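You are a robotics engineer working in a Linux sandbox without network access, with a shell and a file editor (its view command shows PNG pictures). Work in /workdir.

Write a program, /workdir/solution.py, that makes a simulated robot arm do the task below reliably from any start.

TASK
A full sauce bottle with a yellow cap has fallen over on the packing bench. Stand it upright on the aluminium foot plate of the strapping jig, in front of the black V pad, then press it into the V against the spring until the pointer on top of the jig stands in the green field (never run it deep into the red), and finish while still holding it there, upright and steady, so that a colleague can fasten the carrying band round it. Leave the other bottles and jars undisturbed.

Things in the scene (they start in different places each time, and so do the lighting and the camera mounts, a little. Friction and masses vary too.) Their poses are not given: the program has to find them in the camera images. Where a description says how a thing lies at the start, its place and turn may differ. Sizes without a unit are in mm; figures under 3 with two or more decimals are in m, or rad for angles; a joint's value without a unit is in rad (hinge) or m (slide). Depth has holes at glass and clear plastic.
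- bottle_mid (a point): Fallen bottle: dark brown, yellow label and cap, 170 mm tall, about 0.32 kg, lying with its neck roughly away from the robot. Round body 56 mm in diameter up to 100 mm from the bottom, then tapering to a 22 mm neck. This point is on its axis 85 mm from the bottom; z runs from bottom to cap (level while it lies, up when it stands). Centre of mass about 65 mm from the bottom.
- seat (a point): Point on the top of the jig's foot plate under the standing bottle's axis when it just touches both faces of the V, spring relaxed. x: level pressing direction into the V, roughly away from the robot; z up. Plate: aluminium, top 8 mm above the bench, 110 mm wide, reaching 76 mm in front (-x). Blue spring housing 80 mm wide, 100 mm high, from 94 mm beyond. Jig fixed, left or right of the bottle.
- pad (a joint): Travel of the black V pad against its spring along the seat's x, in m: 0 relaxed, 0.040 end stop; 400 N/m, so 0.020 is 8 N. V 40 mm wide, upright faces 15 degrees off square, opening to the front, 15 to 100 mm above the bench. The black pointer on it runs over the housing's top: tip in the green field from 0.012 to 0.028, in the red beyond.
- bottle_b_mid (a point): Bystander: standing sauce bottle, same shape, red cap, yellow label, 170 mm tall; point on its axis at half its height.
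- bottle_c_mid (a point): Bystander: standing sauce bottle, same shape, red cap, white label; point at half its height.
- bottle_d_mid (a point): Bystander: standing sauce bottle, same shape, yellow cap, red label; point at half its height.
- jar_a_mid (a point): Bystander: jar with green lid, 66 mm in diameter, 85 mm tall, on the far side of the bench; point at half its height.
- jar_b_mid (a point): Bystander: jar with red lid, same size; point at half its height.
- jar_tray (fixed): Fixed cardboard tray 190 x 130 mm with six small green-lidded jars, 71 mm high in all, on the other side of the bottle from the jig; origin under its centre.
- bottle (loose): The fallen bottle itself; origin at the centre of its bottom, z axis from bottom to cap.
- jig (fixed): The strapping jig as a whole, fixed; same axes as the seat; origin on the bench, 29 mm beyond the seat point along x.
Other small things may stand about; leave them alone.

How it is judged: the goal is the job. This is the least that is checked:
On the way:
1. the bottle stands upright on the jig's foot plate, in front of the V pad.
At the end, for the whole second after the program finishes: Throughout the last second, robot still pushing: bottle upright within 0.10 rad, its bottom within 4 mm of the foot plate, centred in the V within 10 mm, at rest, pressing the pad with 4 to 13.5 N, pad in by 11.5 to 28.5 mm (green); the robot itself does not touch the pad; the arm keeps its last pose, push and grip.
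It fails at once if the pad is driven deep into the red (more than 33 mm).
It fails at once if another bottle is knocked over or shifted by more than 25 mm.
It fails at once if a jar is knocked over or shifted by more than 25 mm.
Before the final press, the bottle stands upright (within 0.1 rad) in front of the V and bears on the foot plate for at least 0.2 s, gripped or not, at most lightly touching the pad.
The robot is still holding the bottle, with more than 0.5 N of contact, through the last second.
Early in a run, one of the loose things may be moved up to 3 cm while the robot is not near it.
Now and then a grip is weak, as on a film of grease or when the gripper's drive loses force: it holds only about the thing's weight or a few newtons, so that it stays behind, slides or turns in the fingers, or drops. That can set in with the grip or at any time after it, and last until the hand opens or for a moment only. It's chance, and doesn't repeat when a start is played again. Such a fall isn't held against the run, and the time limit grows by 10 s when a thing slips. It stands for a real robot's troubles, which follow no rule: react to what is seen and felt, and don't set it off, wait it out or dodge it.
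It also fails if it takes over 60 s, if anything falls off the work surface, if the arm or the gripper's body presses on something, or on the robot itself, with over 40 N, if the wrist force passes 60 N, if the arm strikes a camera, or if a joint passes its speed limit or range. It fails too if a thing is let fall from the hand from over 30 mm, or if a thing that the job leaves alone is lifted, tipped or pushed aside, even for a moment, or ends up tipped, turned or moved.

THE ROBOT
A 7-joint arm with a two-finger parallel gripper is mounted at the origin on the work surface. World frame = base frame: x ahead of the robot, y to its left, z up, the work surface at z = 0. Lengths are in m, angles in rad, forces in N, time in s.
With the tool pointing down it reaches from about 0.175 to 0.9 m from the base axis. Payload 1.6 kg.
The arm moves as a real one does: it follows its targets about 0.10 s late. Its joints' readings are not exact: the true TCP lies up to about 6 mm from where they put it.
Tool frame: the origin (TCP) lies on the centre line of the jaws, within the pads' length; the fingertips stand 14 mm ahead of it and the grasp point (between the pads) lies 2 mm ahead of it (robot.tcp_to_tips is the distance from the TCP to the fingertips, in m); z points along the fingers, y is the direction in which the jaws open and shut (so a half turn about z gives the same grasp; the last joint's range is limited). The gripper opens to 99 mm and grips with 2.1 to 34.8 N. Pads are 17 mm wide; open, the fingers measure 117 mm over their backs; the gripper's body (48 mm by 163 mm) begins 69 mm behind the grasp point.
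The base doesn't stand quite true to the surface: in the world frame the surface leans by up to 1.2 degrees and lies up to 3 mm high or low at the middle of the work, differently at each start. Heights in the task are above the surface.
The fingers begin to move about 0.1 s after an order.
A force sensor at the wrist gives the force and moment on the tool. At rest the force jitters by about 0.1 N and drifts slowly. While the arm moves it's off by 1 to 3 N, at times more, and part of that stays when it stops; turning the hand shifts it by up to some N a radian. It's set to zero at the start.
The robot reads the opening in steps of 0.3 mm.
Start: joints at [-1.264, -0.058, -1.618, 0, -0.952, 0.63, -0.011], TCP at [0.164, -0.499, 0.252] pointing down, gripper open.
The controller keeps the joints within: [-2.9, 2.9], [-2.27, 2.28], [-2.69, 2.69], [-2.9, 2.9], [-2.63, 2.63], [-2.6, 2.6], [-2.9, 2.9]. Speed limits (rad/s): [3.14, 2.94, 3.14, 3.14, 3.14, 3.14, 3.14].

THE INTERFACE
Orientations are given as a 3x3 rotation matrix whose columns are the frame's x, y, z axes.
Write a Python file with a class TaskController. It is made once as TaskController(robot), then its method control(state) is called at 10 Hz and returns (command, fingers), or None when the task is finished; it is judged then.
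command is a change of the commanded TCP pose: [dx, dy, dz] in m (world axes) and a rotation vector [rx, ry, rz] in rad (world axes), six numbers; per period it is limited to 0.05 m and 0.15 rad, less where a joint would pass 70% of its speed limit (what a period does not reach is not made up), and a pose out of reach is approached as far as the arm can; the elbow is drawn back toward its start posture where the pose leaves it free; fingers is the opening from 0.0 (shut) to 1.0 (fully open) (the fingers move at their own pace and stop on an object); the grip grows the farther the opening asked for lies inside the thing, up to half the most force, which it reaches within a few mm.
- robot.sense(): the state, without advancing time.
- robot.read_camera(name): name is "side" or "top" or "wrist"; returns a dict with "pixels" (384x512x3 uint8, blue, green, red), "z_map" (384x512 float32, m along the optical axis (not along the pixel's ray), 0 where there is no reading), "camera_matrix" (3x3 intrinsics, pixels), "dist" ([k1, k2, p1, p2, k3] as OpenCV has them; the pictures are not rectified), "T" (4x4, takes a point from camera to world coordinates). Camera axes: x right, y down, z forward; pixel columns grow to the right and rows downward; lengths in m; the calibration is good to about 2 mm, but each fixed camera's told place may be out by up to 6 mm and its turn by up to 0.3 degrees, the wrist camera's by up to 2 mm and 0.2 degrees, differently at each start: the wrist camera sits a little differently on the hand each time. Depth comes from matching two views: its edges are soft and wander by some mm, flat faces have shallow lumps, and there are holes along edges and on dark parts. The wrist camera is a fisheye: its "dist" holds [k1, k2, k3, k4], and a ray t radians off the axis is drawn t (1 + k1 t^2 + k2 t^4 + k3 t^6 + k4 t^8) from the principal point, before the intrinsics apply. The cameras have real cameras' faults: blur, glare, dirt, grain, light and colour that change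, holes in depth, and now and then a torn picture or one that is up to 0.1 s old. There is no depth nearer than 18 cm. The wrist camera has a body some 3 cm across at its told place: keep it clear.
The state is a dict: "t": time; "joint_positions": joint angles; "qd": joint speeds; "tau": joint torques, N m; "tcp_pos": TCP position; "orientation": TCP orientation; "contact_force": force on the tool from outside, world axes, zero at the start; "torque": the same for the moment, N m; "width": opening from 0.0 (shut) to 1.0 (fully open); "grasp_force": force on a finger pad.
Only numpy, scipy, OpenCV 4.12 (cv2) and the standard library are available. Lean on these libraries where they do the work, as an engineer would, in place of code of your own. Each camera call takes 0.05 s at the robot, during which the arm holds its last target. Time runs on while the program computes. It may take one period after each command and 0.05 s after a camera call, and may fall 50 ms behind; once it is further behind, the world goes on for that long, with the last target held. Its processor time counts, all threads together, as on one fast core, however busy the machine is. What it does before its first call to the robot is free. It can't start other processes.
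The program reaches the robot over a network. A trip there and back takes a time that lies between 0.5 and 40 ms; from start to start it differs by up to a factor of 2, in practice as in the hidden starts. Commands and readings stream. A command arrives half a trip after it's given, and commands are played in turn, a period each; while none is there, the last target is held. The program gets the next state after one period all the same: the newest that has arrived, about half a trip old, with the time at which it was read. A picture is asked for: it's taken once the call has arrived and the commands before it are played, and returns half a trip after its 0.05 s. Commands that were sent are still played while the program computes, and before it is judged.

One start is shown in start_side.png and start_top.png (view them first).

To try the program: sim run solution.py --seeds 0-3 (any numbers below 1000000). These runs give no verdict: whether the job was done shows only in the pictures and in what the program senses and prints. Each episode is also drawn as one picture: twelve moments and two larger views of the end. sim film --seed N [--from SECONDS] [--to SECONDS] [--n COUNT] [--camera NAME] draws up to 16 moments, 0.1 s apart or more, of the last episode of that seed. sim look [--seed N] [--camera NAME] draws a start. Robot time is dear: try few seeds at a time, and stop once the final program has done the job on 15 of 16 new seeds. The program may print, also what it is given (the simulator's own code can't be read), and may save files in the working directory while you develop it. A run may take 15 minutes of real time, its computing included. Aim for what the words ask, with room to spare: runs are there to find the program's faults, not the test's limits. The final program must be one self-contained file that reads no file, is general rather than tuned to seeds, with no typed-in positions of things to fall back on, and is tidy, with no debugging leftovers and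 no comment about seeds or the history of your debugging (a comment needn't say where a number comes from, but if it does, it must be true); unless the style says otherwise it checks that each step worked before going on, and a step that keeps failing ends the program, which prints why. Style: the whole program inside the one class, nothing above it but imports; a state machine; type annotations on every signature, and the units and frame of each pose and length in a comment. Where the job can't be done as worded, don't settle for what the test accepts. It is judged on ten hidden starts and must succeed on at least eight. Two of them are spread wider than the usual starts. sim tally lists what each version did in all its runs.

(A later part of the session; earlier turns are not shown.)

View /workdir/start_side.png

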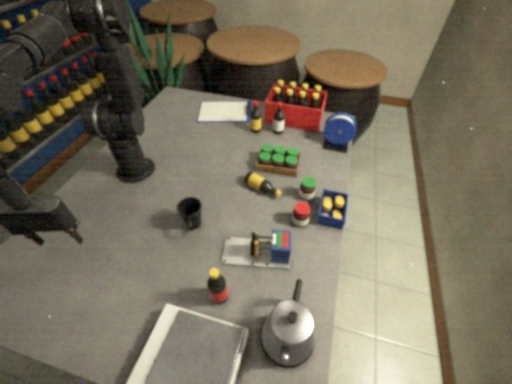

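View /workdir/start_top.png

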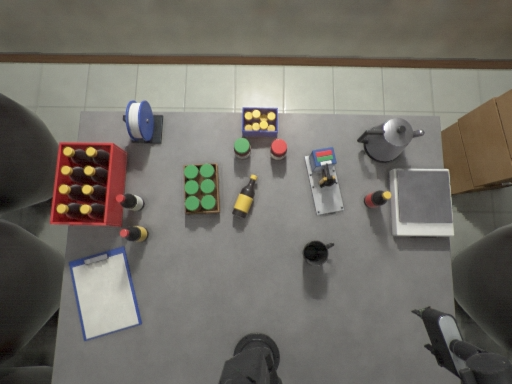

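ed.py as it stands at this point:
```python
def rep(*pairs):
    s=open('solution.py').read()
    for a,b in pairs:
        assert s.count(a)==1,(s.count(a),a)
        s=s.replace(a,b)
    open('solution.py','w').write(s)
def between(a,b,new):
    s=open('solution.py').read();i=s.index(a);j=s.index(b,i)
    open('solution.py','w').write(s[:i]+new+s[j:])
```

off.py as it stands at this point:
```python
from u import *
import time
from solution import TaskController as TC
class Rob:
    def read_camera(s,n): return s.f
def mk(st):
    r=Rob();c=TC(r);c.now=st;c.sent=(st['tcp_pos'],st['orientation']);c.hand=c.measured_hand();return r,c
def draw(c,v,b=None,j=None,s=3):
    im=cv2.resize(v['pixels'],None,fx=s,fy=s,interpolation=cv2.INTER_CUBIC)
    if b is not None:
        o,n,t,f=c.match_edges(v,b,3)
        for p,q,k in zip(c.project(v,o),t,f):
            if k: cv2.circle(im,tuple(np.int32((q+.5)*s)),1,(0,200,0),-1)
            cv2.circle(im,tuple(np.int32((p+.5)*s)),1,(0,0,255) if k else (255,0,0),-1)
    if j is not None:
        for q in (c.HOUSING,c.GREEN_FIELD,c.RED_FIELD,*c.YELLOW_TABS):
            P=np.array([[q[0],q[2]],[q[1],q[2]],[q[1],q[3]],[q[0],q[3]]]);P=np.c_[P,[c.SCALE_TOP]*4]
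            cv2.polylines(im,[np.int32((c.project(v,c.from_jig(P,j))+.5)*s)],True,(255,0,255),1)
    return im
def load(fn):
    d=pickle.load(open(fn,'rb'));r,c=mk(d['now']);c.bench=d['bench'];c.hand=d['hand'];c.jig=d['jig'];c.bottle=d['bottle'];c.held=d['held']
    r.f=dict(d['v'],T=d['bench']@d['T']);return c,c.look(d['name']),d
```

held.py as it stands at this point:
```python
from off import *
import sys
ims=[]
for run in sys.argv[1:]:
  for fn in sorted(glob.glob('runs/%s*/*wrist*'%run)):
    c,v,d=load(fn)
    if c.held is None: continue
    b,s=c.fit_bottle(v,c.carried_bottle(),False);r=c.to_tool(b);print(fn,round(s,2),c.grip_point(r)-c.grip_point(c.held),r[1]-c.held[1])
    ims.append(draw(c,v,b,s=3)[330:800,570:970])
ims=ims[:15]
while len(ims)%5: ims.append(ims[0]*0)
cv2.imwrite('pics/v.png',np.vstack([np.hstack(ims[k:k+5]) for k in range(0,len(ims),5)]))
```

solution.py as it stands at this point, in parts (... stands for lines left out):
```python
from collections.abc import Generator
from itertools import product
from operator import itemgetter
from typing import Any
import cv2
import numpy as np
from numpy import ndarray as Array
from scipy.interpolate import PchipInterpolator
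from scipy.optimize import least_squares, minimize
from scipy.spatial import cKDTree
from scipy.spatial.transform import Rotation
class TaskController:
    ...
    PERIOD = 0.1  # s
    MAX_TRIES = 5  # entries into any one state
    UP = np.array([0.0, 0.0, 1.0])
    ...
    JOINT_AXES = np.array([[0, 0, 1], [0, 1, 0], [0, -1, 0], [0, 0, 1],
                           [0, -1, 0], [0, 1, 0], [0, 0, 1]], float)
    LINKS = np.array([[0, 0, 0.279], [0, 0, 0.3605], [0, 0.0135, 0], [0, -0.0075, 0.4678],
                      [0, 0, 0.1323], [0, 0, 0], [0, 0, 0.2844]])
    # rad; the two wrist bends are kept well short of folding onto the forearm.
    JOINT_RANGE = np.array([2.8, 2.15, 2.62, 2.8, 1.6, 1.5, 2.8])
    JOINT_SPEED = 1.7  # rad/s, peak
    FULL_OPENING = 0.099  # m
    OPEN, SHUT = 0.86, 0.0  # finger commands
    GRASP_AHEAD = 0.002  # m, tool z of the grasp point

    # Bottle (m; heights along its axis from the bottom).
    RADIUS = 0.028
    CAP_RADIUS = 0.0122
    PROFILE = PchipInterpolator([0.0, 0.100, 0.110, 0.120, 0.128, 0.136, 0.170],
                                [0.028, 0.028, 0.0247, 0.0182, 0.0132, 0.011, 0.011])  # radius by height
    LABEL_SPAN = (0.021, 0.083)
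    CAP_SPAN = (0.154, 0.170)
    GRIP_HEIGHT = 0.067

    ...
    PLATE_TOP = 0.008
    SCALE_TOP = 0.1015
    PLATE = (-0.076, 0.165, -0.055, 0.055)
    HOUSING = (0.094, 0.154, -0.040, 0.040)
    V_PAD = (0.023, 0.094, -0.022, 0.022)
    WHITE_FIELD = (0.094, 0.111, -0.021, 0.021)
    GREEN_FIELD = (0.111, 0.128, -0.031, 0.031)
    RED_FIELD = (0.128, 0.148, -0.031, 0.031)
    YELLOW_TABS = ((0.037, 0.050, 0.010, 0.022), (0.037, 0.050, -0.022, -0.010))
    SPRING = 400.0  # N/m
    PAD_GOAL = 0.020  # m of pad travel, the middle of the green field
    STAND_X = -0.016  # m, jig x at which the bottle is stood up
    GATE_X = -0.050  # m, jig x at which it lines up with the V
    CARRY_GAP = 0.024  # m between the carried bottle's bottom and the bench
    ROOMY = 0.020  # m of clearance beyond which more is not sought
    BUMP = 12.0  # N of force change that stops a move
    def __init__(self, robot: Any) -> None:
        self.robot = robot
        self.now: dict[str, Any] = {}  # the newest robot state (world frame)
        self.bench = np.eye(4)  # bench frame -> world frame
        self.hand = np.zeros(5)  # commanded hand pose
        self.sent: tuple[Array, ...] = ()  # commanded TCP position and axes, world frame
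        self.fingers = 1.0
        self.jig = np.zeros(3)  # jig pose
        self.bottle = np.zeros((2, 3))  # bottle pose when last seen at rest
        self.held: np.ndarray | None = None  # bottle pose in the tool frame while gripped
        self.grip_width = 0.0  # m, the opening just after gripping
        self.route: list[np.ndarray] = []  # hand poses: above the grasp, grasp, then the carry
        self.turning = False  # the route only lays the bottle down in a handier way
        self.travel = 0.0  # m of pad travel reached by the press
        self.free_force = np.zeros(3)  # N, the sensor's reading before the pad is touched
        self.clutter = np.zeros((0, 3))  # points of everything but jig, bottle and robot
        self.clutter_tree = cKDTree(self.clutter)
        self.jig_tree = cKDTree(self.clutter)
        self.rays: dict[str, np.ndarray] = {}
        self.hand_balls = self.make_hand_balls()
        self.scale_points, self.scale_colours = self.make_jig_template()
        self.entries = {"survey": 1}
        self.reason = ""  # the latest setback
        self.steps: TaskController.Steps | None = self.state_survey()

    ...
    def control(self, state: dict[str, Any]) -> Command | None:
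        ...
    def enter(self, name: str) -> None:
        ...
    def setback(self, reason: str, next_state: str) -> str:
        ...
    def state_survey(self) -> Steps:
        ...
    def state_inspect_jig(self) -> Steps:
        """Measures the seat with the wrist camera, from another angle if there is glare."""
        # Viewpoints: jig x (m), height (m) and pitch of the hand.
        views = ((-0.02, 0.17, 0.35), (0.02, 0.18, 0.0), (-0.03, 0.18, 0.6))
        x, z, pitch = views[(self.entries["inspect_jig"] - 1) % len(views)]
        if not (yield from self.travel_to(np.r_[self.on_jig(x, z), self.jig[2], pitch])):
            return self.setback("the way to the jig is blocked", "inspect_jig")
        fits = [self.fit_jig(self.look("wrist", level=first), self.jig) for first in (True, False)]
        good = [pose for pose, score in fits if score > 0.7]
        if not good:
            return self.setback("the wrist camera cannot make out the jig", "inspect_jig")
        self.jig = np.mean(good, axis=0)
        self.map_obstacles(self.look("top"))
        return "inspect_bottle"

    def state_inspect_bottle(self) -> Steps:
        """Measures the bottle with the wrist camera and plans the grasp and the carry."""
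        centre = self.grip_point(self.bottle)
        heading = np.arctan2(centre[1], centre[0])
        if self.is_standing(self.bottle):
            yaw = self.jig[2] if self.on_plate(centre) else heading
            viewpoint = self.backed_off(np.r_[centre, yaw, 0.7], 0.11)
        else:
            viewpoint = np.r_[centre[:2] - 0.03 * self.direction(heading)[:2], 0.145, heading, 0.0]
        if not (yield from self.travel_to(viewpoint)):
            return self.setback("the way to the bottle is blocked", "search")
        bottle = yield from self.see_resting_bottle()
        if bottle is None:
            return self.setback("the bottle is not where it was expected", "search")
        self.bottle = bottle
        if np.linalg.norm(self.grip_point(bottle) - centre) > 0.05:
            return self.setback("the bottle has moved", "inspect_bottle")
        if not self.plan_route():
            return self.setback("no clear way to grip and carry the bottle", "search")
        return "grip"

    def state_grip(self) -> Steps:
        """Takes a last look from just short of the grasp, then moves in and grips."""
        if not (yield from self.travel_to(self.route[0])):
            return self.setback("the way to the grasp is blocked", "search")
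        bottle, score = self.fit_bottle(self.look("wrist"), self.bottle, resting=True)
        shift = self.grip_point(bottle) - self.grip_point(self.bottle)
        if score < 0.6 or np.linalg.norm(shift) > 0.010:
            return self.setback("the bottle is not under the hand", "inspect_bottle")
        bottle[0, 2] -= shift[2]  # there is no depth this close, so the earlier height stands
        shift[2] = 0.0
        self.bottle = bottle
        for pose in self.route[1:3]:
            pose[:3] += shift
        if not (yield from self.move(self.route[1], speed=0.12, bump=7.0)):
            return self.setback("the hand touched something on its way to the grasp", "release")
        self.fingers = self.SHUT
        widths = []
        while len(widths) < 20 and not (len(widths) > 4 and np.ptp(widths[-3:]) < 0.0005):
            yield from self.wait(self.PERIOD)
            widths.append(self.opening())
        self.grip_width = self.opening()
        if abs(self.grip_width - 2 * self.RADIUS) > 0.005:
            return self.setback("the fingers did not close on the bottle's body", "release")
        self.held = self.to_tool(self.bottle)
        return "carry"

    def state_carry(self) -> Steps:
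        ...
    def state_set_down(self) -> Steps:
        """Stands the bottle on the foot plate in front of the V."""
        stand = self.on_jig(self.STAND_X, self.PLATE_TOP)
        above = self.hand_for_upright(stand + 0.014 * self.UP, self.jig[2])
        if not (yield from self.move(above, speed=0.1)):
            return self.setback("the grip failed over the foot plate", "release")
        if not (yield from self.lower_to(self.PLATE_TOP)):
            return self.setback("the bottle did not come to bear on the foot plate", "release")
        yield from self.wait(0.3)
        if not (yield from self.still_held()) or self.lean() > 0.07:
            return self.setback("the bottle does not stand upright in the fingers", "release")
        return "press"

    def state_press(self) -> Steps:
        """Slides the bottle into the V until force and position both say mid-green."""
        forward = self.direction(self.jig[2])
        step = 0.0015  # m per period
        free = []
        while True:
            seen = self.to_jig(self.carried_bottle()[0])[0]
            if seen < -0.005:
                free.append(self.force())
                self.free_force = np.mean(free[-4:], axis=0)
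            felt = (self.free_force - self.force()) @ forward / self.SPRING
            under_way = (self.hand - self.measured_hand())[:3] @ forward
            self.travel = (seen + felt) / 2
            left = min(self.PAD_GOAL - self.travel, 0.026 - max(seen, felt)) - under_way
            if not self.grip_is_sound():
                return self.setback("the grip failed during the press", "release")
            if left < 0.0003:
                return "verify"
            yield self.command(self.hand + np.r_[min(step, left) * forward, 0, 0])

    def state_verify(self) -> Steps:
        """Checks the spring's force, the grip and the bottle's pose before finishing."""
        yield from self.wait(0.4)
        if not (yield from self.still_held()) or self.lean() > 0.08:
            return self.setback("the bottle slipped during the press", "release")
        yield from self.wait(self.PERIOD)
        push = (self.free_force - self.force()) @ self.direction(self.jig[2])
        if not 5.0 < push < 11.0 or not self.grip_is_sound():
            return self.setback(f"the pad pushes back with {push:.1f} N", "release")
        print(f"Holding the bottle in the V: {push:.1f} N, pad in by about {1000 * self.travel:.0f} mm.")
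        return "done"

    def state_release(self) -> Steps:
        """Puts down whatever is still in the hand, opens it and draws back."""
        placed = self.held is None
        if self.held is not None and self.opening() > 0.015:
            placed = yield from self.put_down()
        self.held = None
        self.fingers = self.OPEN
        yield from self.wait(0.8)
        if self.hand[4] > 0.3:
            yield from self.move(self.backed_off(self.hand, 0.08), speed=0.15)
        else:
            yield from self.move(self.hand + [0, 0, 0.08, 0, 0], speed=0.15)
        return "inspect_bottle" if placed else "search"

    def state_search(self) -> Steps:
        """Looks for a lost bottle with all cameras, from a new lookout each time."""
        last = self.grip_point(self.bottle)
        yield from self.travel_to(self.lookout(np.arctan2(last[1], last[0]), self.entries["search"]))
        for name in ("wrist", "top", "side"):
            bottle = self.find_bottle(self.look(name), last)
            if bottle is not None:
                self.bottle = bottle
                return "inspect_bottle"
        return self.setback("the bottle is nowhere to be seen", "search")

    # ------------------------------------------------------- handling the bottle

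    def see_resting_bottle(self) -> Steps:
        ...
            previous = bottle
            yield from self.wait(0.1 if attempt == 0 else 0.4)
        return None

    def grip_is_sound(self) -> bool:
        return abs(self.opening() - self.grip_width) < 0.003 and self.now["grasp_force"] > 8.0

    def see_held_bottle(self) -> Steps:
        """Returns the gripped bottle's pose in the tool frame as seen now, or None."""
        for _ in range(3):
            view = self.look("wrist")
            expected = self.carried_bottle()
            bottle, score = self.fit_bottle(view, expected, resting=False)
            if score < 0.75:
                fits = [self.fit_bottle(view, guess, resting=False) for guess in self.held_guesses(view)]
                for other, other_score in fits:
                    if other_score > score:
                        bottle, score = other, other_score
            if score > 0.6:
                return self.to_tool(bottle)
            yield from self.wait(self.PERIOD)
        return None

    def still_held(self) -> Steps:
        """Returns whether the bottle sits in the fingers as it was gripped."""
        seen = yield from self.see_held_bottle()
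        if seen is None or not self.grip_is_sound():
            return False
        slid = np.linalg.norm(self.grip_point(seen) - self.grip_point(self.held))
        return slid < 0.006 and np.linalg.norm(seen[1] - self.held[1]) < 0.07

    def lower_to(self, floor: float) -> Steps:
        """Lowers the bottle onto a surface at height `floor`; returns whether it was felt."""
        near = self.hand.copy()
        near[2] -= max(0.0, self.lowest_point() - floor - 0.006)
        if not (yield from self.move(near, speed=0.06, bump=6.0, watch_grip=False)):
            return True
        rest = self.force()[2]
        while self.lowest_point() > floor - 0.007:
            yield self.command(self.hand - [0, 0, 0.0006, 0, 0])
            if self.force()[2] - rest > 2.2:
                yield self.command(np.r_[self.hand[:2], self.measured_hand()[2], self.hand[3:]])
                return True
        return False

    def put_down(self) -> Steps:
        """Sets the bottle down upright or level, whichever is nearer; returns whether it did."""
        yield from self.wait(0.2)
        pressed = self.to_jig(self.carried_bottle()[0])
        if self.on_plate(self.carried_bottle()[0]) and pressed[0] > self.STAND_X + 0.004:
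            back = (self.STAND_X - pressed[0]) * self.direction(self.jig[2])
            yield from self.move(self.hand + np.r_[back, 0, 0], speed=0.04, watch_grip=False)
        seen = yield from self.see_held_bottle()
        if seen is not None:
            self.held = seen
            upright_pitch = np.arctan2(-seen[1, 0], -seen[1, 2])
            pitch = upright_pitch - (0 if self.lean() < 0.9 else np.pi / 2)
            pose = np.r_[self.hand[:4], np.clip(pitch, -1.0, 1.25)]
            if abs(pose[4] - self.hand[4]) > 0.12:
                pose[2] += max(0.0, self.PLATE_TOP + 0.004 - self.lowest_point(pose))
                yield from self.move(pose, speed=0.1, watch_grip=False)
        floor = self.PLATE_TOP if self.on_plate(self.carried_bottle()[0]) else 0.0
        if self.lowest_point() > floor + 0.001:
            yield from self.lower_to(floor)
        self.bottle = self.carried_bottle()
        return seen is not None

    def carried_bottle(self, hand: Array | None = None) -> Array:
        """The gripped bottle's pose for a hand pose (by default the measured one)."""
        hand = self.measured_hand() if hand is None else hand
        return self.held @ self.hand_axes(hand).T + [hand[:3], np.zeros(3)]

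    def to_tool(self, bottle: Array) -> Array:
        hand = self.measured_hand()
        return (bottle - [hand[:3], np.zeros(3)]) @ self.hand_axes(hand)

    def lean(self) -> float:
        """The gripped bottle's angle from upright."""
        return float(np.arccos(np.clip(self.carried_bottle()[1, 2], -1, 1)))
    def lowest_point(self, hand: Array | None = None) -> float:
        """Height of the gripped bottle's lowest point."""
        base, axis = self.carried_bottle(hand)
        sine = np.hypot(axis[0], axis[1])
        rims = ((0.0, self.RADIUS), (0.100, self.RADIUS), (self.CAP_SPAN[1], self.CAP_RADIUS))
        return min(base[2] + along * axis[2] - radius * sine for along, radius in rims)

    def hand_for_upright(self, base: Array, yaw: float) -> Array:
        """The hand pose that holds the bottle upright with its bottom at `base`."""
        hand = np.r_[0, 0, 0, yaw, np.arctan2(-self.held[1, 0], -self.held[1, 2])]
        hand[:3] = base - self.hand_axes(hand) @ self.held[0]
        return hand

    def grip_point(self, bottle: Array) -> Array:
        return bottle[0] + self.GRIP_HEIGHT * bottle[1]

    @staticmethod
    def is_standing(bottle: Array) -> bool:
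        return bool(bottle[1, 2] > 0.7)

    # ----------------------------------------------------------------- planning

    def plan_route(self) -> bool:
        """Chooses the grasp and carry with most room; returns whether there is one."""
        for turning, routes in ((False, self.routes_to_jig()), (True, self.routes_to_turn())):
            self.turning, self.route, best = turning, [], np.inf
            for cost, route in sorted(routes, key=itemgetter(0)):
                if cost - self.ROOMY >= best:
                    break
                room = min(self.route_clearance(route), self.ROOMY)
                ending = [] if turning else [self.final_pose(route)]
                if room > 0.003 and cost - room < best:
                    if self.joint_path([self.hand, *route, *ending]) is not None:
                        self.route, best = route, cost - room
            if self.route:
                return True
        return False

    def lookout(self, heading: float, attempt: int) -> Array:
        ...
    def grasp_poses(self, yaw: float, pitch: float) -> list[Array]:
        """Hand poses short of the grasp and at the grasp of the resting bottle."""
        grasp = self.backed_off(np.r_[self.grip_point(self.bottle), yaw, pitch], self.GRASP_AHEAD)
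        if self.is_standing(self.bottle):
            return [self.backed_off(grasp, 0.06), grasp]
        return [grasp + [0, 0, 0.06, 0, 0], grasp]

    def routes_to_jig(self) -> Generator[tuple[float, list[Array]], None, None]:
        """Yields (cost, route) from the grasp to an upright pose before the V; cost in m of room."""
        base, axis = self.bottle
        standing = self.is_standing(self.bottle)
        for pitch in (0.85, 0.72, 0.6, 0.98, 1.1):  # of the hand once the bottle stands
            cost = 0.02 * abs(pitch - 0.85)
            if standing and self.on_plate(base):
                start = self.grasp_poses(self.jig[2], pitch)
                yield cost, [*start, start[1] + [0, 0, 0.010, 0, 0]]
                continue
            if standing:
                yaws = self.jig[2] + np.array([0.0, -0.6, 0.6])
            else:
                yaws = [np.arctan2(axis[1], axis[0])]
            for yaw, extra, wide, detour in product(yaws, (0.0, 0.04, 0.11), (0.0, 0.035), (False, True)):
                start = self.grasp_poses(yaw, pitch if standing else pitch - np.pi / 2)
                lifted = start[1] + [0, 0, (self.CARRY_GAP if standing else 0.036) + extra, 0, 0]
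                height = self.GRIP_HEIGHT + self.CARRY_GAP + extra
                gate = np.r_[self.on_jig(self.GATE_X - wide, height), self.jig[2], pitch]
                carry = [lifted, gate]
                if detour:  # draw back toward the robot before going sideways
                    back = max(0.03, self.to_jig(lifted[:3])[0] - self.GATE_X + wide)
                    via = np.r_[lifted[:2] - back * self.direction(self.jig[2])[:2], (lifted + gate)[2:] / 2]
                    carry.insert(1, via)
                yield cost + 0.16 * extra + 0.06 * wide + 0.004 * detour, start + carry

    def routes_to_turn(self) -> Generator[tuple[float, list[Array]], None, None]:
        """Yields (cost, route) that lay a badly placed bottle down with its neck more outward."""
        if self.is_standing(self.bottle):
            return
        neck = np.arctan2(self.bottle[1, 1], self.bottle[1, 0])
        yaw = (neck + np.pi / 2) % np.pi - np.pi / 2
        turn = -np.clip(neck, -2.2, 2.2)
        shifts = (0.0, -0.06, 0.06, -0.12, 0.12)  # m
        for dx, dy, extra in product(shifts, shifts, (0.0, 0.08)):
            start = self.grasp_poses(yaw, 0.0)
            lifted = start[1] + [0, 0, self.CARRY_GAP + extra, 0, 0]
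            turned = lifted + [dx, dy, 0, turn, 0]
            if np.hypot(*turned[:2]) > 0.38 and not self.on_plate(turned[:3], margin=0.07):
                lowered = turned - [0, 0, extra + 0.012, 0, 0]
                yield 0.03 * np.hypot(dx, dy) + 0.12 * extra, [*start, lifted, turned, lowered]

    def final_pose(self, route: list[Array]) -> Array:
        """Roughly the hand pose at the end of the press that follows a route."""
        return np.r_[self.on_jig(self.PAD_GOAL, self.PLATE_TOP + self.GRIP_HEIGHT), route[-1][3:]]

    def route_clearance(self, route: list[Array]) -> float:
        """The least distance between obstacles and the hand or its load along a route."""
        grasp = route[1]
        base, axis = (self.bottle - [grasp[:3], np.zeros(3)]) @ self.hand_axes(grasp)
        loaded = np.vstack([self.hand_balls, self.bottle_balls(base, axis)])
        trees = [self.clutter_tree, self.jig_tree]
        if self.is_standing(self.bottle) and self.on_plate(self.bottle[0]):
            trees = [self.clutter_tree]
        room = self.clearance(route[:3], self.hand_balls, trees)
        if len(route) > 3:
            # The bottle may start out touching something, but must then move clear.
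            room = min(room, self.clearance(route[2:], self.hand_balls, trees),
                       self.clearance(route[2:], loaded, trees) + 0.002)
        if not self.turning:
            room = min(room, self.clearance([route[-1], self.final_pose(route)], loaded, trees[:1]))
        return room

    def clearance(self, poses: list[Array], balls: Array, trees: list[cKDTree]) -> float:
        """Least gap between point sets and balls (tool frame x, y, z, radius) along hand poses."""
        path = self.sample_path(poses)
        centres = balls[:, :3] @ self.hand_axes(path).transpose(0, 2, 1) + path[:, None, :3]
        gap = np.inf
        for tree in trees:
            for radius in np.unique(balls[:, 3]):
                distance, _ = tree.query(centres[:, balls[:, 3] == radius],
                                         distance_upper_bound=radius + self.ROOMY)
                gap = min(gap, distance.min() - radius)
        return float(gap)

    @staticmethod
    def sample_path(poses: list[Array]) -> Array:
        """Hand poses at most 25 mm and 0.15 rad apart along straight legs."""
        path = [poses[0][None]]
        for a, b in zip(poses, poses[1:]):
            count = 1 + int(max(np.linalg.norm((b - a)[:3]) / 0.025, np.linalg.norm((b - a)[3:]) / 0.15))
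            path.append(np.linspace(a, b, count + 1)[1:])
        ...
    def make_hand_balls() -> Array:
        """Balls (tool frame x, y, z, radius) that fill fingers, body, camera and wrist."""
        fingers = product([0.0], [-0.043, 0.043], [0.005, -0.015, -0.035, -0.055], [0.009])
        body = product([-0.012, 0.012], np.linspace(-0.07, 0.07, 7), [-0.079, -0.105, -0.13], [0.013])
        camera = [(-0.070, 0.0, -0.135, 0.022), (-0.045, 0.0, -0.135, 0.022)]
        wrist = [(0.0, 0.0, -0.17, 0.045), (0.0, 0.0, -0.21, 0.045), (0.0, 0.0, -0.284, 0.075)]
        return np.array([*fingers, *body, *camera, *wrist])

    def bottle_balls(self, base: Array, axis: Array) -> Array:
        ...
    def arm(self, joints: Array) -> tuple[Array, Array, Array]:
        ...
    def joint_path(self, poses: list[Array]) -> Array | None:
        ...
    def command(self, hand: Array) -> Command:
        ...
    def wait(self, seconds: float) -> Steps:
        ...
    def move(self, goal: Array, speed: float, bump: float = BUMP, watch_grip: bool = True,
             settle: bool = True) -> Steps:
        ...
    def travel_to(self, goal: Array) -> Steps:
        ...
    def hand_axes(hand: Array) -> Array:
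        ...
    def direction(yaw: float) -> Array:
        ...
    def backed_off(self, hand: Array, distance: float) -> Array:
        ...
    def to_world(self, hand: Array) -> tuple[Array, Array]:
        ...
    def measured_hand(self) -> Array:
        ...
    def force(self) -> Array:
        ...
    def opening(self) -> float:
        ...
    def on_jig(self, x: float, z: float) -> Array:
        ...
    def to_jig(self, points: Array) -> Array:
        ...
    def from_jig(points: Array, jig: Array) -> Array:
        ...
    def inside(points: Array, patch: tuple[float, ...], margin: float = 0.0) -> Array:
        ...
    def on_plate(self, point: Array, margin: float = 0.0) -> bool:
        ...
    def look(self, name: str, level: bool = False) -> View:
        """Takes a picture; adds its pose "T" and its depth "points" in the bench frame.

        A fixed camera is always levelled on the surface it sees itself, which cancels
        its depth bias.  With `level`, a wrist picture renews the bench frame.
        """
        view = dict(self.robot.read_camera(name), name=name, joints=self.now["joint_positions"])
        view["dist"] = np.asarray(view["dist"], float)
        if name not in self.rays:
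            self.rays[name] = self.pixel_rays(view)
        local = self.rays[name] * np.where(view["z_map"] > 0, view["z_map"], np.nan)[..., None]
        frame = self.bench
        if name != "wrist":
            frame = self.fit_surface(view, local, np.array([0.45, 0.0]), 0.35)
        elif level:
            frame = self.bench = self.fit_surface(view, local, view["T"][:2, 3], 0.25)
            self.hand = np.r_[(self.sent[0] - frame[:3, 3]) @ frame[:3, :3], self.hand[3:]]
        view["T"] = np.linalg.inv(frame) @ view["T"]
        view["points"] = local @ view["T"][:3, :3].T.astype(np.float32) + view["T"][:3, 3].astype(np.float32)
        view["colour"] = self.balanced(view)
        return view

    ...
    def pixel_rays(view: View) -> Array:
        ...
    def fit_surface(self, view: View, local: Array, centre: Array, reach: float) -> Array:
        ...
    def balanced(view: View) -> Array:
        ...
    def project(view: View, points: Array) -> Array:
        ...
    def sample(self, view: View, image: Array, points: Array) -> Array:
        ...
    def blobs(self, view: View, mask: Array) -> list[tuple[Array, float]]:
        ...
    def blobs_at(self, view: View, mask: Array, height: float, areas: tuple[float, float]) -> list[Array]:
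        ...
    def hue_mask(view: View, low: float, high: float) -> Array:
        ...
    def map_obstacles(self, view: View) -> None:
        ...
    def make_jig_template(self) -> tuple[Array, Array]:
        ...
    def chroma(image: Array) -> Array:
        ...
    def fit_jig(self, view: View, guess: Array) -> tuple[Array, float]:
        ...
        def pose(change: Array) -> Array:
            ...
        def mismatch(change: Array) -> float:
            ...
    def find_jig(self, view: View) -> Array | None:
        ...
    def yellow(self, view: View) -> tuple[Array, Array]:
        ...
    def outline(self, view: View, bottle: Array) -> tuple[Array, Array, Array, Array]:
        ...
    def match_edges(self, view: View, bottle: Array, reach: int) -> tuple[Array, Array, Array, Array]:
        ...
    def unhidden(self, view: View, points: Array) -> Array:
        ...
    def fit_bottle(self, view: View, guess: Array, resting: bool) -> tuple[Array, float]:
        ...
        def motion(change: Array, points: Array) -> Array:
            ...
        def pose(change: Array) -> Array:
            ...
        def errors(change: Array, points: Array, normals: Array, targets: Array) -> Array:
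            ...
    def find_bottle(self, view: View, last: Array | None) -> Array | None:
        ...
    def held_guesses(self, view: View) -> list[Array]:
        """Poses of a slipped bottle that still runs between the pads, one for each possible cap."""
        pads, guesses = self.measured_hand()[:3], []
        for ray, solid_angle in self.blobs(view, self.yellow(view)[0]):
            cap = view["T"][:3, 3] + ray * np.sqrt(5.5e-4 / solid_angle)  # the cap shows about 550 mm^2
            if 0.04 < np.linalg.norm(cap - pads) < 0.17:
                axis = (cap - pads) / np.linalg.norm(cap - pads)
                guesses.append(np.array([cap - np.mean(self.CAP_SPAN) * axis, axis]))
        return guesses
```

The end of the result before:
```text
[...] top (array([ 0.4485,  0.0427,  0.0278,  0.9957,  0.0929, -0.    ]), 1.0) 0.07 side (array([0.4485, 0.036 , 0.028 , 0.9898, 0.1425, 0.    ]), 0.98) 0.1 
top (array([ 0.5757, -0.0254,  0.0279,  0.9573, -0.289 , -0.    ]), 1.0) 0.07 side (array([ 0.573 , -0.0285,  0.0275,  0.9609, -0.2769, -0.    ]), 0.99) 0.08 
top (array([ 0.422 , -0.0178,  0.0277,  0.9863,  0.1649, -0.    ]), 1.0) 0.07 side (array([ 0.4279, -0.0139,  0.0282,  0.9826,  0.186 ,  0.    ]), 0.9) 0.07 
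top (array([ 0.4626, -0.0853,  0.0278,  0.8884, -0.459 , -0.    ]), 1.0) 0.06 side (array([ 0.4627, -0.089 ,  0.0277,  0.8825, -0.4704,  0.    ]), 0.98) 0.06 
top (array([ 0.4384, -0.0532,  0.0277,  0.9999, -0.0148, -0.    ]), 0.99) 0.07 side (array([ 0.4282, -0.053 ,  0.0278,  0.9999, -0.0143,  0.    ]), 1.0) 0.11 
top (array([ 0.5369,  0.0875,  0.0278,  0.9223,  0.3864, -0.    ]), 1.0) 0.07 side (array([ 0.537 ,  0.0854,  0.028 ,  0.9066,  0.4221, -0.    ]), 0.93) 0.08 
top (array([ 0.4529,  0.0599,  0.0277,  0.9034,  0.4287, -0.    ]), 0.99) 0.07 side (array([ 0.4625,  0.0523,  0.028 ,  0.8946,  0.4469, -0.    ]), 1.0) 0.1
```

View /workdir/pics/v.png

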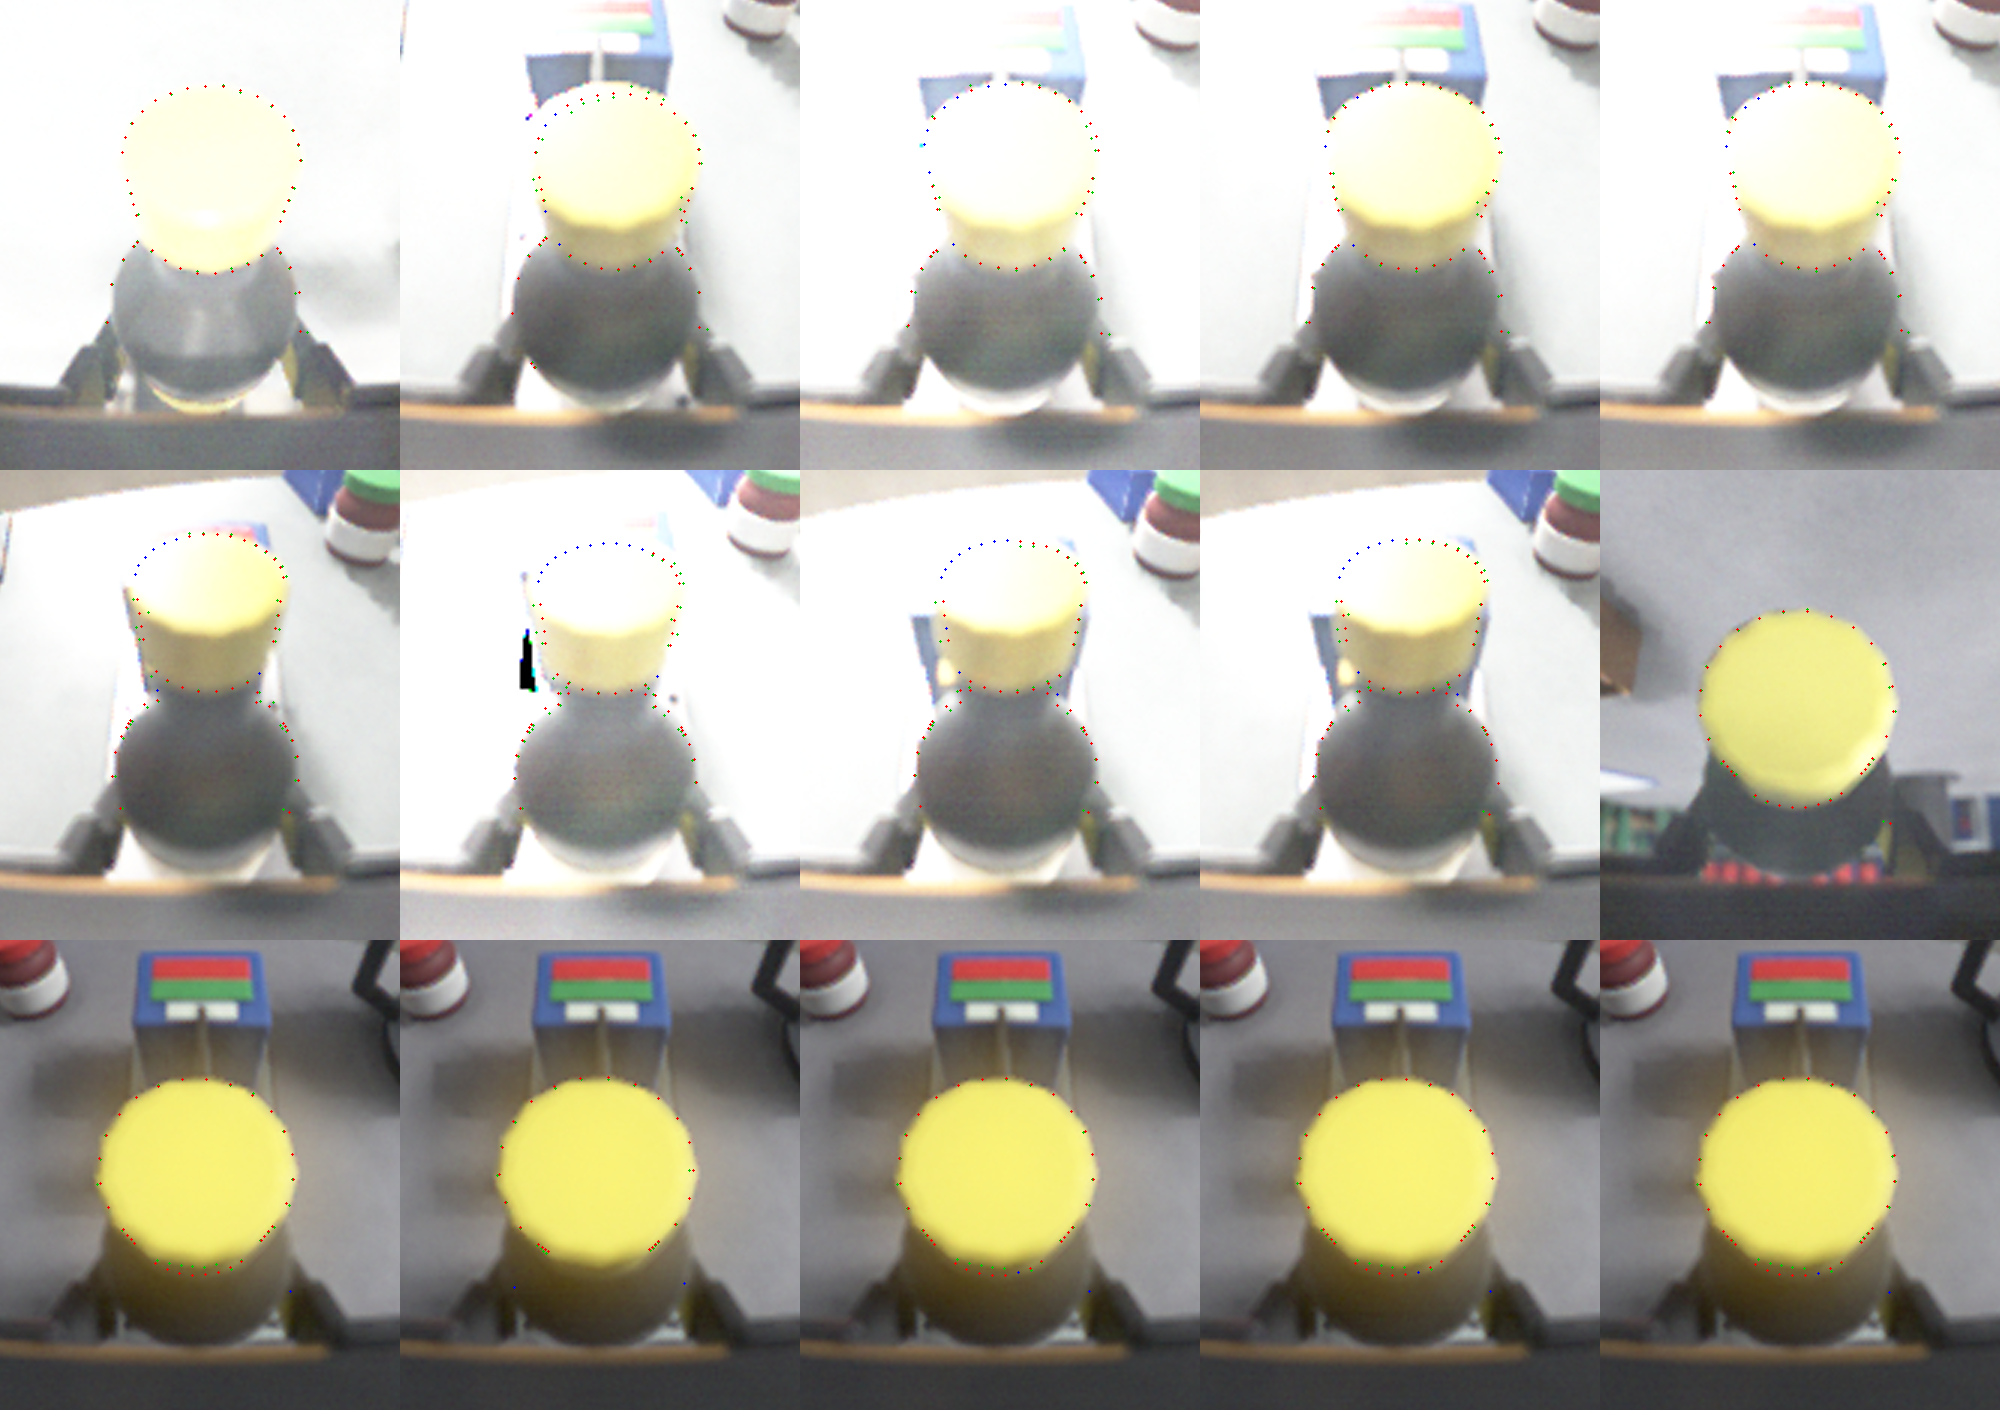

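```bash
cd /workdir; export OMP_NUM_THREADS=1 OPENBLAS_NUM_THREADS=1; python3 - <<'E'
from ed import *
between('    def state_press','    def state_release','''    def state_press(self) -> Steps:
        """Slides the bottle into the V until force and position both say mid-green."""
        forward = self.direction(self.jig[2])
        step = 0.0015  # m per period
        height, free = self.hand[2], []
        while True:
            reached = self.to_jig(self.carried_bottle()[0])[0]
            if reached < -0.006 or not free:
                free.append(self.force())
                self.free_force = np.mean(free[-4:], axis=0)
            self.felt_travel = (self.free_force - self.force()) @ forward / self.SPRING
            if not self.grip_is_sound() or reached - self.felt_travel > 0.011:
                return self.setback("the grip gave way during the press", "release")
            under_way = (self.hand - self.measured_hand())[:3] @ forward
            left = min(self.PAD_GOAL - (reached + self.felt_travel) / 2,
                       0.025 - max(reached, self.felt_travel)) - under_way
            if left < 0.0003:
                return "verify"
            pose = self.hand + np.r_[min(step, left) * forward, 0, 0]
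            # Yield a little in height, so that the plate bears no more than the bottle's weight.
            give = 2e-5 * (self.force()[2] - self.hanging_force - 2.5)  # m
            pose[2] = np.clip(pose[2] + give, height - 0.0005, height + 0.001)
            yield self.command(pose)

    def state_verify(self) -> Steps:
        """Checks the spring's force, the grip and the bottle's pose before finishing."""
        yield from self.wait(0.4)
        in_place = yield from self.still_held()
        yield from self.wait(self.PERIOD)
        push = (self.free_force - self.force()) @ self.direction(self.jig[2])
        self.felt_travel = push / self.SPRING
        if not in_place or not self.grip_is_sound() or self.lean() > 0.07:
            return self.setback("the bottle slipped during the press", "release")
        if not 5.6 < push < 10.8:
            return self.setback(f"the pad pushes back with {push:.1f} N", "release")
        reached = self.to_jig(self.carried_bottle()[0])[0]
        print(f"Holding the bottle in the V with {push:.1f} N, {1000 * reached:.0f} mm beyond the seat.")
        return "done"

''')
between('    def state_release','    def state_search','''    def state_release(self) -> Steps:
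        """Puts down whatever is still in the hand, opens it and draws back."""
        placed = True
        if self.held is not None:
            self.bottle = self.carried_bottle()
            placed = yield from self.put_down()
        self.held = None
        self.fingers = self.OPEN
        for _ in range(15):
            yield from self.wait(self.PERIOD)
            if self.now["width"] > self.OPEN - 0.03:
                break
        away = self.backed_off(self.hand, 0.08) if self.hand[4] > 0.3 else self.hand + [0, 0, 0.08, 0, 0]
        yield from self.move(away, speed=0.18)
        if not placed:
            bottle = self.find_bottle(self.look("wrist"), self.grip_point(self.bottle))
            if bottle is None:
                return "search"
            self.bottle = bottle
        return "inspect_bottle"

''')
between('    def see_held_bottle','    def lower_to','''    def see_held_bottle(self) -> Steps:
        """Returns the gripped bottle's pose in the tool frame as seen now, or None."""
        for _ in range(3):
            view = self.look("wrist")
            bottle, score = self.fit_bottle(view, self.carried_bottle(), resting=False)
            if score < 0.75:
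                for guess in self.held_guesses(view):
                    other, other_score = self.fit_bottle(view, guess, resting=False)
                    if other_score > score + 0.1:
                        bottle, score = other, other_score
            if score > 0.55:
                return self.to_tool(bottle)
            yield from self.wait(self.PERIOD)
        return None

    def still_held(self) -> Steps:
        """Returns whether the bottle sits in the fingers as it was gripped; doubt gets a second look."""
        for _ in range(2):
            seen = yield from self.see_held_bottle()
            if seen is None or not self.grip_is_sound():
                return False
            # The cap, close to the camera, shows any slip; its distance is the least certain part.
            cap, expected = (pose[0] + np.mean(self.CAP_SPAN) * pose[1] for pose in (seen, self.held))
            sight = (expected - self.CAMERA) / np.linalg.norm(expected - self.CAMERA)
            if np.linalg.norm(np.cross(cap - expected, sight)) < 0.0045 and abs((cap - expected) @ sight) < 0.007:
                return True
            yield from self.wait(self.PERIOD)
        return False

''')
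between('    def lower_to','    def carried_bottle','''    def lower_to(self, floor: float) -> Steps:
        """Lowers the bottle onto a surface at height `floor`; returns whether it was felt."""
        self.hanging_force = self.force()[2]
        near = self.hand.copy()
        near[2] -= max(0.0, self.lowest_point() - floor - 0.007)
        if not (yield from self.move(near, speed=0.06, bump=5.0, watch_grip=False)):
            return True
        while self.lowest_point() > floor - 0.007:
            yield self.command(self.hand - [0, 0, 0.0007, 0, 0])
            if self.force()[2] - self.hanging_force > 2.4:
                yield self.command(np.r_[self.hand[:2], self.measured_hand()[2], self.hand[3:]])
                return True
        return False

    def put_down(self) -> Steps:
        """Sets the bottle down upright or level, whichever is nearer; returns whether its place is known."""
        if self.felt_travel > 0.002:  # let the spring out first
            back = -(self.felt_travel + 0.003) * self.direction(self.jig[2])
            yield from self.move(self.hand + np.r_[back, 0, 0], speed=0.05, bump=20.0, watch_grip=False)
        self.felt_travel = 0.0
        yield from self.wait(0.3)
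        if self.opening() < 0.015:
            return False
        if not self.grip_is_sound():
            left_behind = self.find_bottle(self.look("wrist"), self.grip_point(self.bottle))
            if left_behind is not None and not self.is_standing(left_behind):
                self.bottle = left_behind
                return True
        seen = yield from self.see_held_bottle()
        if seen is not None:
            self.held = seen
            pitch = self.upright_pitch() - (0.0 if self.lean() < 0.9 else np.pi / 2)
            pose = np.r_[self.hand[:4], np.clip(pitch, -1.0, 1.25)]
            if abs(pose[4] - self.hand[4]) > 0.12:
                pose[2] += max(0.0, self.PLATE_TOP + 0.004 - self.lowest_point(pose))
                yield from self.move(pose, speed=0.1, watch_grip=False)
        floor = self.PLATE_TOP if self.on_plate(self.carried_bottle()[0]) else 0.0
        if self.lowest_point() > floor + 0.003:
            yield from self.lower_to(floor)
        self.bottle = self.carried_bottle()
        return seen is not None

''')
between('    def routes_to_jig','    def routes_to_turn','''    def routes_to_jig(self) -> Generator[tuple[float, list[Array]], None, None]:
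        """Yields (cost, route) from the grasp to an upright pose before the V; cost in m of room."""
        base, axis = self.bottle
        standing = self.is_standing(self.bottle)
        x, y, _ = self.to_jig(base)
        before_v = standing and self.PLATE[0] < x < 0.01 and abs(y) < 0.02
        # The hand's pitch once the bottle stands, its skew from the pressing direction, and their costs.
        pitches = {0.85: 0.0, 0.72: 0.003, 0.98: 0.003, 1.1: 0.006, 0.6: 0.009}
        skews = {0.0: 0.0, -0.14: 0.007, 0.14: 0.007}
        for pitch, skew in product(pitches, skews):
            press_yaw = self.jig[2] + skew
            for swing in (0.0, -0.4, 0.4, -0.8, 0.8) if standing else (0.0,):
                cost = pitches[pitch] + skews[skew] + 0.005 * abs(swing)
                if standing:
                    start = self.grasp_poses(press_yaw + swing, pitch)
                else:
                    start = self.grasp_poses(np.arctan2(axis[1], axis[0]), pitch - np.pi / 2)
                if before_v:
                    lifted = start[1] + [0, 0, 0.010, 0, 0]
                    yield cost, [*start, lifted, np.r_[self.on_jig(self.STAND_X, lifted[2]), press_yaw, pitch]]
                    continue
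                for extra, wide in product((0.0, 0.04, 0.11), (0.0, 0.035)):  # m higher, m farther from the V
                    lifted = start[1] + [0, 0, (self.CARRY_GAP if standing else 0.036) + extra, 0, 0]
                    height = self.GRIP_HEIGHT + self.CARRY_GAP + extra
                    gate = np.r_[self.on_jig(self.GATE_X - wide, height), press_yaw, pitch]
                    back = max(0.03, self.to_jig(lifted[:3])[0] - self.GATE_X + wide)
                    drawn_back = np.r_[lifted[:2] - back * self.direction(self.jig[2])[:2], (lifted + gate)[2:] / 2]
                    total = cost + 0.16 * extra + 0.06 * wide
                    yield total, [*start, lifted, gate]
                    yield total + 0.004, [*start, lifted, drawn_back, gate]

''')
between('    def route_clearance','    def clearance','''    def route_clearance(self, route: list[Array], enough: float) -> float:
        """The least gap between obstacles and the hand or its load along a route.

        Returns early once the gap is known to be less than `enough`.
        """
        grasp = route[1]
        load = self.bottle_balls(*(self.bottle - [grasp[:3], np.zeros(3)]) @ self.hand_axes(grasp))
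        trees = [self.clutter_tree, self.jig_tree]
        room = self.clearance(route[1:2], self.hand_balls, trees)
        if room >= enough and not self.turning:
            ending = [route[-1], self.final_pose(route)]
            room = min(room, self.clearance(ending, np.vstack([self.hand_balls, load]), trees[:1]))
        if room >= enough:
            # The bottle may start out touching something, as long as it gets no closer.
            allowance = max(0.0, 0.012 - self.clearance([grasp], load, trees))
            room = min(room, self.clearance(route[1:], load, trees) + allowance)
        if room >= enough:
            room = min(room, self.clearance(route, self.hand_balls, trees))
        return room

''')
rep(('''                room = min(self.route_clearance(route), self.ROOMY)
                ending = [] if turning else [self.final_pose(route)]
                if room > 0.003 and cost - room < best:
                    if self.joint_path([self.hand, *route, *ending]) is not None:
                        self.route, best = route, cost - room
''','''                enough = max(0.003, cost - best + 0.0005)
                room = min(self.route_clearance(route, enough), self.ROOMY)
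                ending = [] if turning else [self.final_pose(route)]
                if room >= enough and self.joint_path([self.hand, *route, *ending]) is not None:
                    self.route, best = route, cost - room
'''),
('CAP_RADIUS = 0.0122','CAP_RADIUS = 0.0126'),
('''    GRASP_AHEAD = 0.002  # m, tool z of the grasp point
''','''    GRASP_AHEAD = 0.002  # m, tool z of the grasp point
    CAMERA = np.array([-0.070, 0.0, -0.135])  # m, the wrist camera in the tool frame
'''),
('''        self.travel = 0.0  # m of pad travel reached by the press
''','''        self.felt_travel = 0.0  # m of pad travel according to the spring's force
        self.hanging_force = 0.0  # N, the sensor's upward reading before the bottle touches down
'''),
('''        self.clutter = np.zeros((0, 3))  #''','''        self.top_offset = np.zeros(3)  # m, corrects the top camera's place to agree with the wrist camera
        self.clutter = np.zeros((0, 3))  #'''),
('''        self.jig = np.mean(good, axis=0)
''','''        housing = self.on_jig(np.mean(self.HOUSING[:2]), 0.0)
        self.jig = np.mean(good, axis=0)
        self.top_offset = self.on_jig(np.mean(self.HOUSING[:2]), 0.0) - housing
        self.clutter += self.top_offset
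        self.bottle[0] += self.top_offset
'''),
('''        view["points"] = local @''','''        if name == "top":
            view["T"][:3, 3] += self.top_offset
        view["points"] = local @'''),
('"no clear way to grip and carry the bottle", "search"','"no clear way to grip and carry the bottle", "inspect_bottle"'),
('stand + 0.014 * self.UP, self.jig[2])','stand + 0.012 * self.UP, self.hand[3])'),
('''    def hand_for_upright(self''','''    def upright_pitch(self) -> float:
        """The hand pitch at which the gripped bottle is upright."""
        return float(np.arctan2(-self.held[1, 0], -self.held[1, 2]))

    def hand_for_upright(self'''),
('yaw, np.arctan2(-self.held[1, 0], -self.held[1, 2])]','yaw, self.upright_pitch()]'),
('if 0.04 < np.linalg.norm(cap - pads)','if 0.02 < np.linalg.norm(cap - pads)'),
('''    @staticmethod
    def make_hand_balls() -> Array:''','''    def make_hand_balls(self) -> Array:'''),
('camera = [(-0.070, 0.0, -0.135, 0.022), (-0.045, 0.0, -0.135, 0.022)]','camera = [(*self.CAMERA, 0.022), (*self.CAMERA + [0.025, 0.0, 0.0], 0.022)]'),
('''        self.held = self.to_tool(self.bottle)
''','''        self.held = self.to_tool(self.bottle)
        self.held[0, 1] = self.held[1, 1] = 0.0  # the jaws centre it and square it up
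'''),
)
E
sed -i 's/s.route_clearance(s.route)/s.route_clearance(s.route, -1)/' dbg.txt
cat > ht.py <<'E'
from off import *
import sys
def run(g):
    try:
        while 1: next(g)
    except StopIteration as e: return e.value
for run_ in sys.argv[1:]:
  for fn in sorted(glob.glob('runs/%s*/*wrist*'%run_))[::2]:
    c,v,d=load(fn)
    if c.held is None: continue
    c.look=lambda n:v;c.grip_width=c.opening();H=c.held.copy();out=[]
    for tilt,slide in ((0,0),(.06,0),(-.06,0),(.15,0),(-.3,0),(.7,0),(0,.012),(0,-.025)):
        g=c.grip_point(H);a=cv2.Rodrigues(np.array([0,tilt,0.]))[0]@H[1];c.held=np.array([g-(c.GRIP_HEIGHT+slide)*a,a])
        s=run(c.see_held_bottle());ok=run(c.still_held())
        out.append(('held' if ok else 'SLIP')+(' None      ' if s is None else ' %.2f %4.1f '%(np.linalg.norm(s[1]-H[1]),1e3*np.linalg.norm(c.grip_point(s)-g))))
    print(fn[-22:-10],'|'.join(out))
E
python3 ht.py 18338782 18338990
cat > pl.py <<'E'
from off import *
for fn in sorted(glob.glob('data/t_*')+glob.glob('data/s0*')):
    d=pickle.load(open(fn,'rb'));r,c=mk(d['st']);r.f=d['top'][0]
    v=c.look('top');j=c.find_jig(v);b=c.find_bottle(v,None)
    c.jig,c.bottle=j,b;c.map_obstacles(v);t5=time.time()
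    ok=c.plan_route();t6=time.time()
    print(j,ok,c.turning,len(c.route),c.route[-1] if ok else 0,round(c.route_clearance(c.route,-1),4) if ok else 0,round(t6-t5,2),end=' | ')
    for x in (-.05,-.002):
        c.bottle=np.array([c.on_jig(x,.008),c.UP]);ok=c.plan_route();print(ok,round(c.route_clearance(c.route,-1),4) if ok else 0,end=' ')
    print()
E
python3 pl.py
```

```text
192/09_carry held 0.02  2.5 |held 0.02  2.6 |SLIP 0.02  3.5 |SLIP 0.02  2.6 |SLIP 0.02  2.6 |SLIP 0.02  2.6 |SLIP 0.01  7.0 |SLIP 0.02  2.6 
/11_set_down held 0.03  2.1 |held 0.03  2.0 |SLIP 0.01  1.2 |SLIP 0.03  2.0 |SLIP 0.03  2.0 |SLIP 0.03  2.0 |SLIP 0.03  2.0 |SLIP 0.03  2.0 
/17_set_down held 0.04  4.8 |SLIP 0.04  4.5 |SLIP 0.03  4.9 |SLIP None      |SLIP None      |SLIP None      |SLIP 0.05  5.1 |SLIP None      
_192/21_done held 0.03  3.7 |SLIP 0.01  3.6 |SLIP 0.02  3.6 |SLIP 0.01  3.6 |SLIP 0.01  3.6 |SLIP 0.01  3.6 |SLIP 0.01  3.8 |SLIP 0.01  3.6 
908/09_carry held 0.08  8.5 |held 0.03  3.6 |SLIP 0.00  2.2 |SLIP 0.00  2.2 |SLIP 0.00  2.2 |SLIP 0.00  2.2 |SLIP 0.08  8.4 |SLIP 0.02  3.2 
908/11_carry held 0.08  8.7 |held 0.04  4.8 |SLIP 0.02  2.5 |SLIP 0.02  2.5 |SLIP 0.02  2.5 |SLIP 0.02  2.5 |SLIP 0.03  3.9 |SLIP 0.02  3.3 
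8/13_release held 0.09  9.2 |held 0.05  5.3 |SLIP 0.03  3.8 |SLIP 0.03  3.8 |SLIP 0.03  3.8 |SLIP 0.03  3.8 |SLIP 0.05  5.9 |SLIP 0.03  4.2 
[ 0.541   0.2775 -0.2591] True False 4 [ 0.4927  0.2903  0.091  -0.2591  0.72  ] inf 0.18 | True 0.0095 True 0.0119 
[ 0.6021 -0.3326  0.0465] True False 4 [ 0.5521 -0.3349  0.091   0.0465  0.85  ] inf 0.09 | True 0.0095 True 0.0119 
[ 0.6188  0.2676 -0.2104] True False 4 [ 0.5699  0.278   0.091  -0.2104  1.1   ] inf 0.25 | True 0.0095 True 0.0119 
[ 0.6067 -0.2941  0.2291] True False 4 [ 0.558  -0.3054  0.131   0.2291  0.85  ] 0.016 0.33 | True 0.0094 True 0.0089 
[ 0.6172  0.1667 -0.2099] True False 4 [ 0.5683  0.1771  0.091  -0.2099  0.85  ] inf 0.09 | True 0.0095 True 0.0119 
[ 0.535  -0.2383 -0.1314] True False 4 [ 0.4854 -0.2318  0.091  -0.1314  0.85  ] inf 0.11 | True 0.0095 True 0.0119 
[ 0.6172 -0.3059 -0.1076] True False 4 [ 0.5675 -0.3006  0.091  -0.1076  1.1   ] 0.0104 0.23 | True 0.0095 True 0.0119 
[ 0.6255  0.2245 -0.0612] True False 4 [ 0.5756  0.2276  0.091  -0.0612  0.85  ] inf 0.09 | True 0.0095 True 0.0119 
[0.5608 0.1717 0.1401] True False 4 [0.5113 0.1647 0.091  0.1401 0.85  ] inf 0.09 | True 0.0095 True 0.0119 
[ 0.6524 -0.2383  0.1314] True False 4 [ 0.6028 -0.2449  0.091   0.1314  0.85  ] inf 0.09 | True 0.0095 True 0.0119 
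[ 0.641   0.2516 -0.1814] True False 4 [ 0.5918  0.2606  0.091  -0.1814  1.1   ] 0.0151 0.21 | True 0.0095 True 0.0119 
[ 0.624   0.2016 -0.2372] True False 4 [ 0.5754  0.2133  0.091  -0.2372  1.1   ] 0.0171 0.29 | True 0.0095 True 0.0119
```

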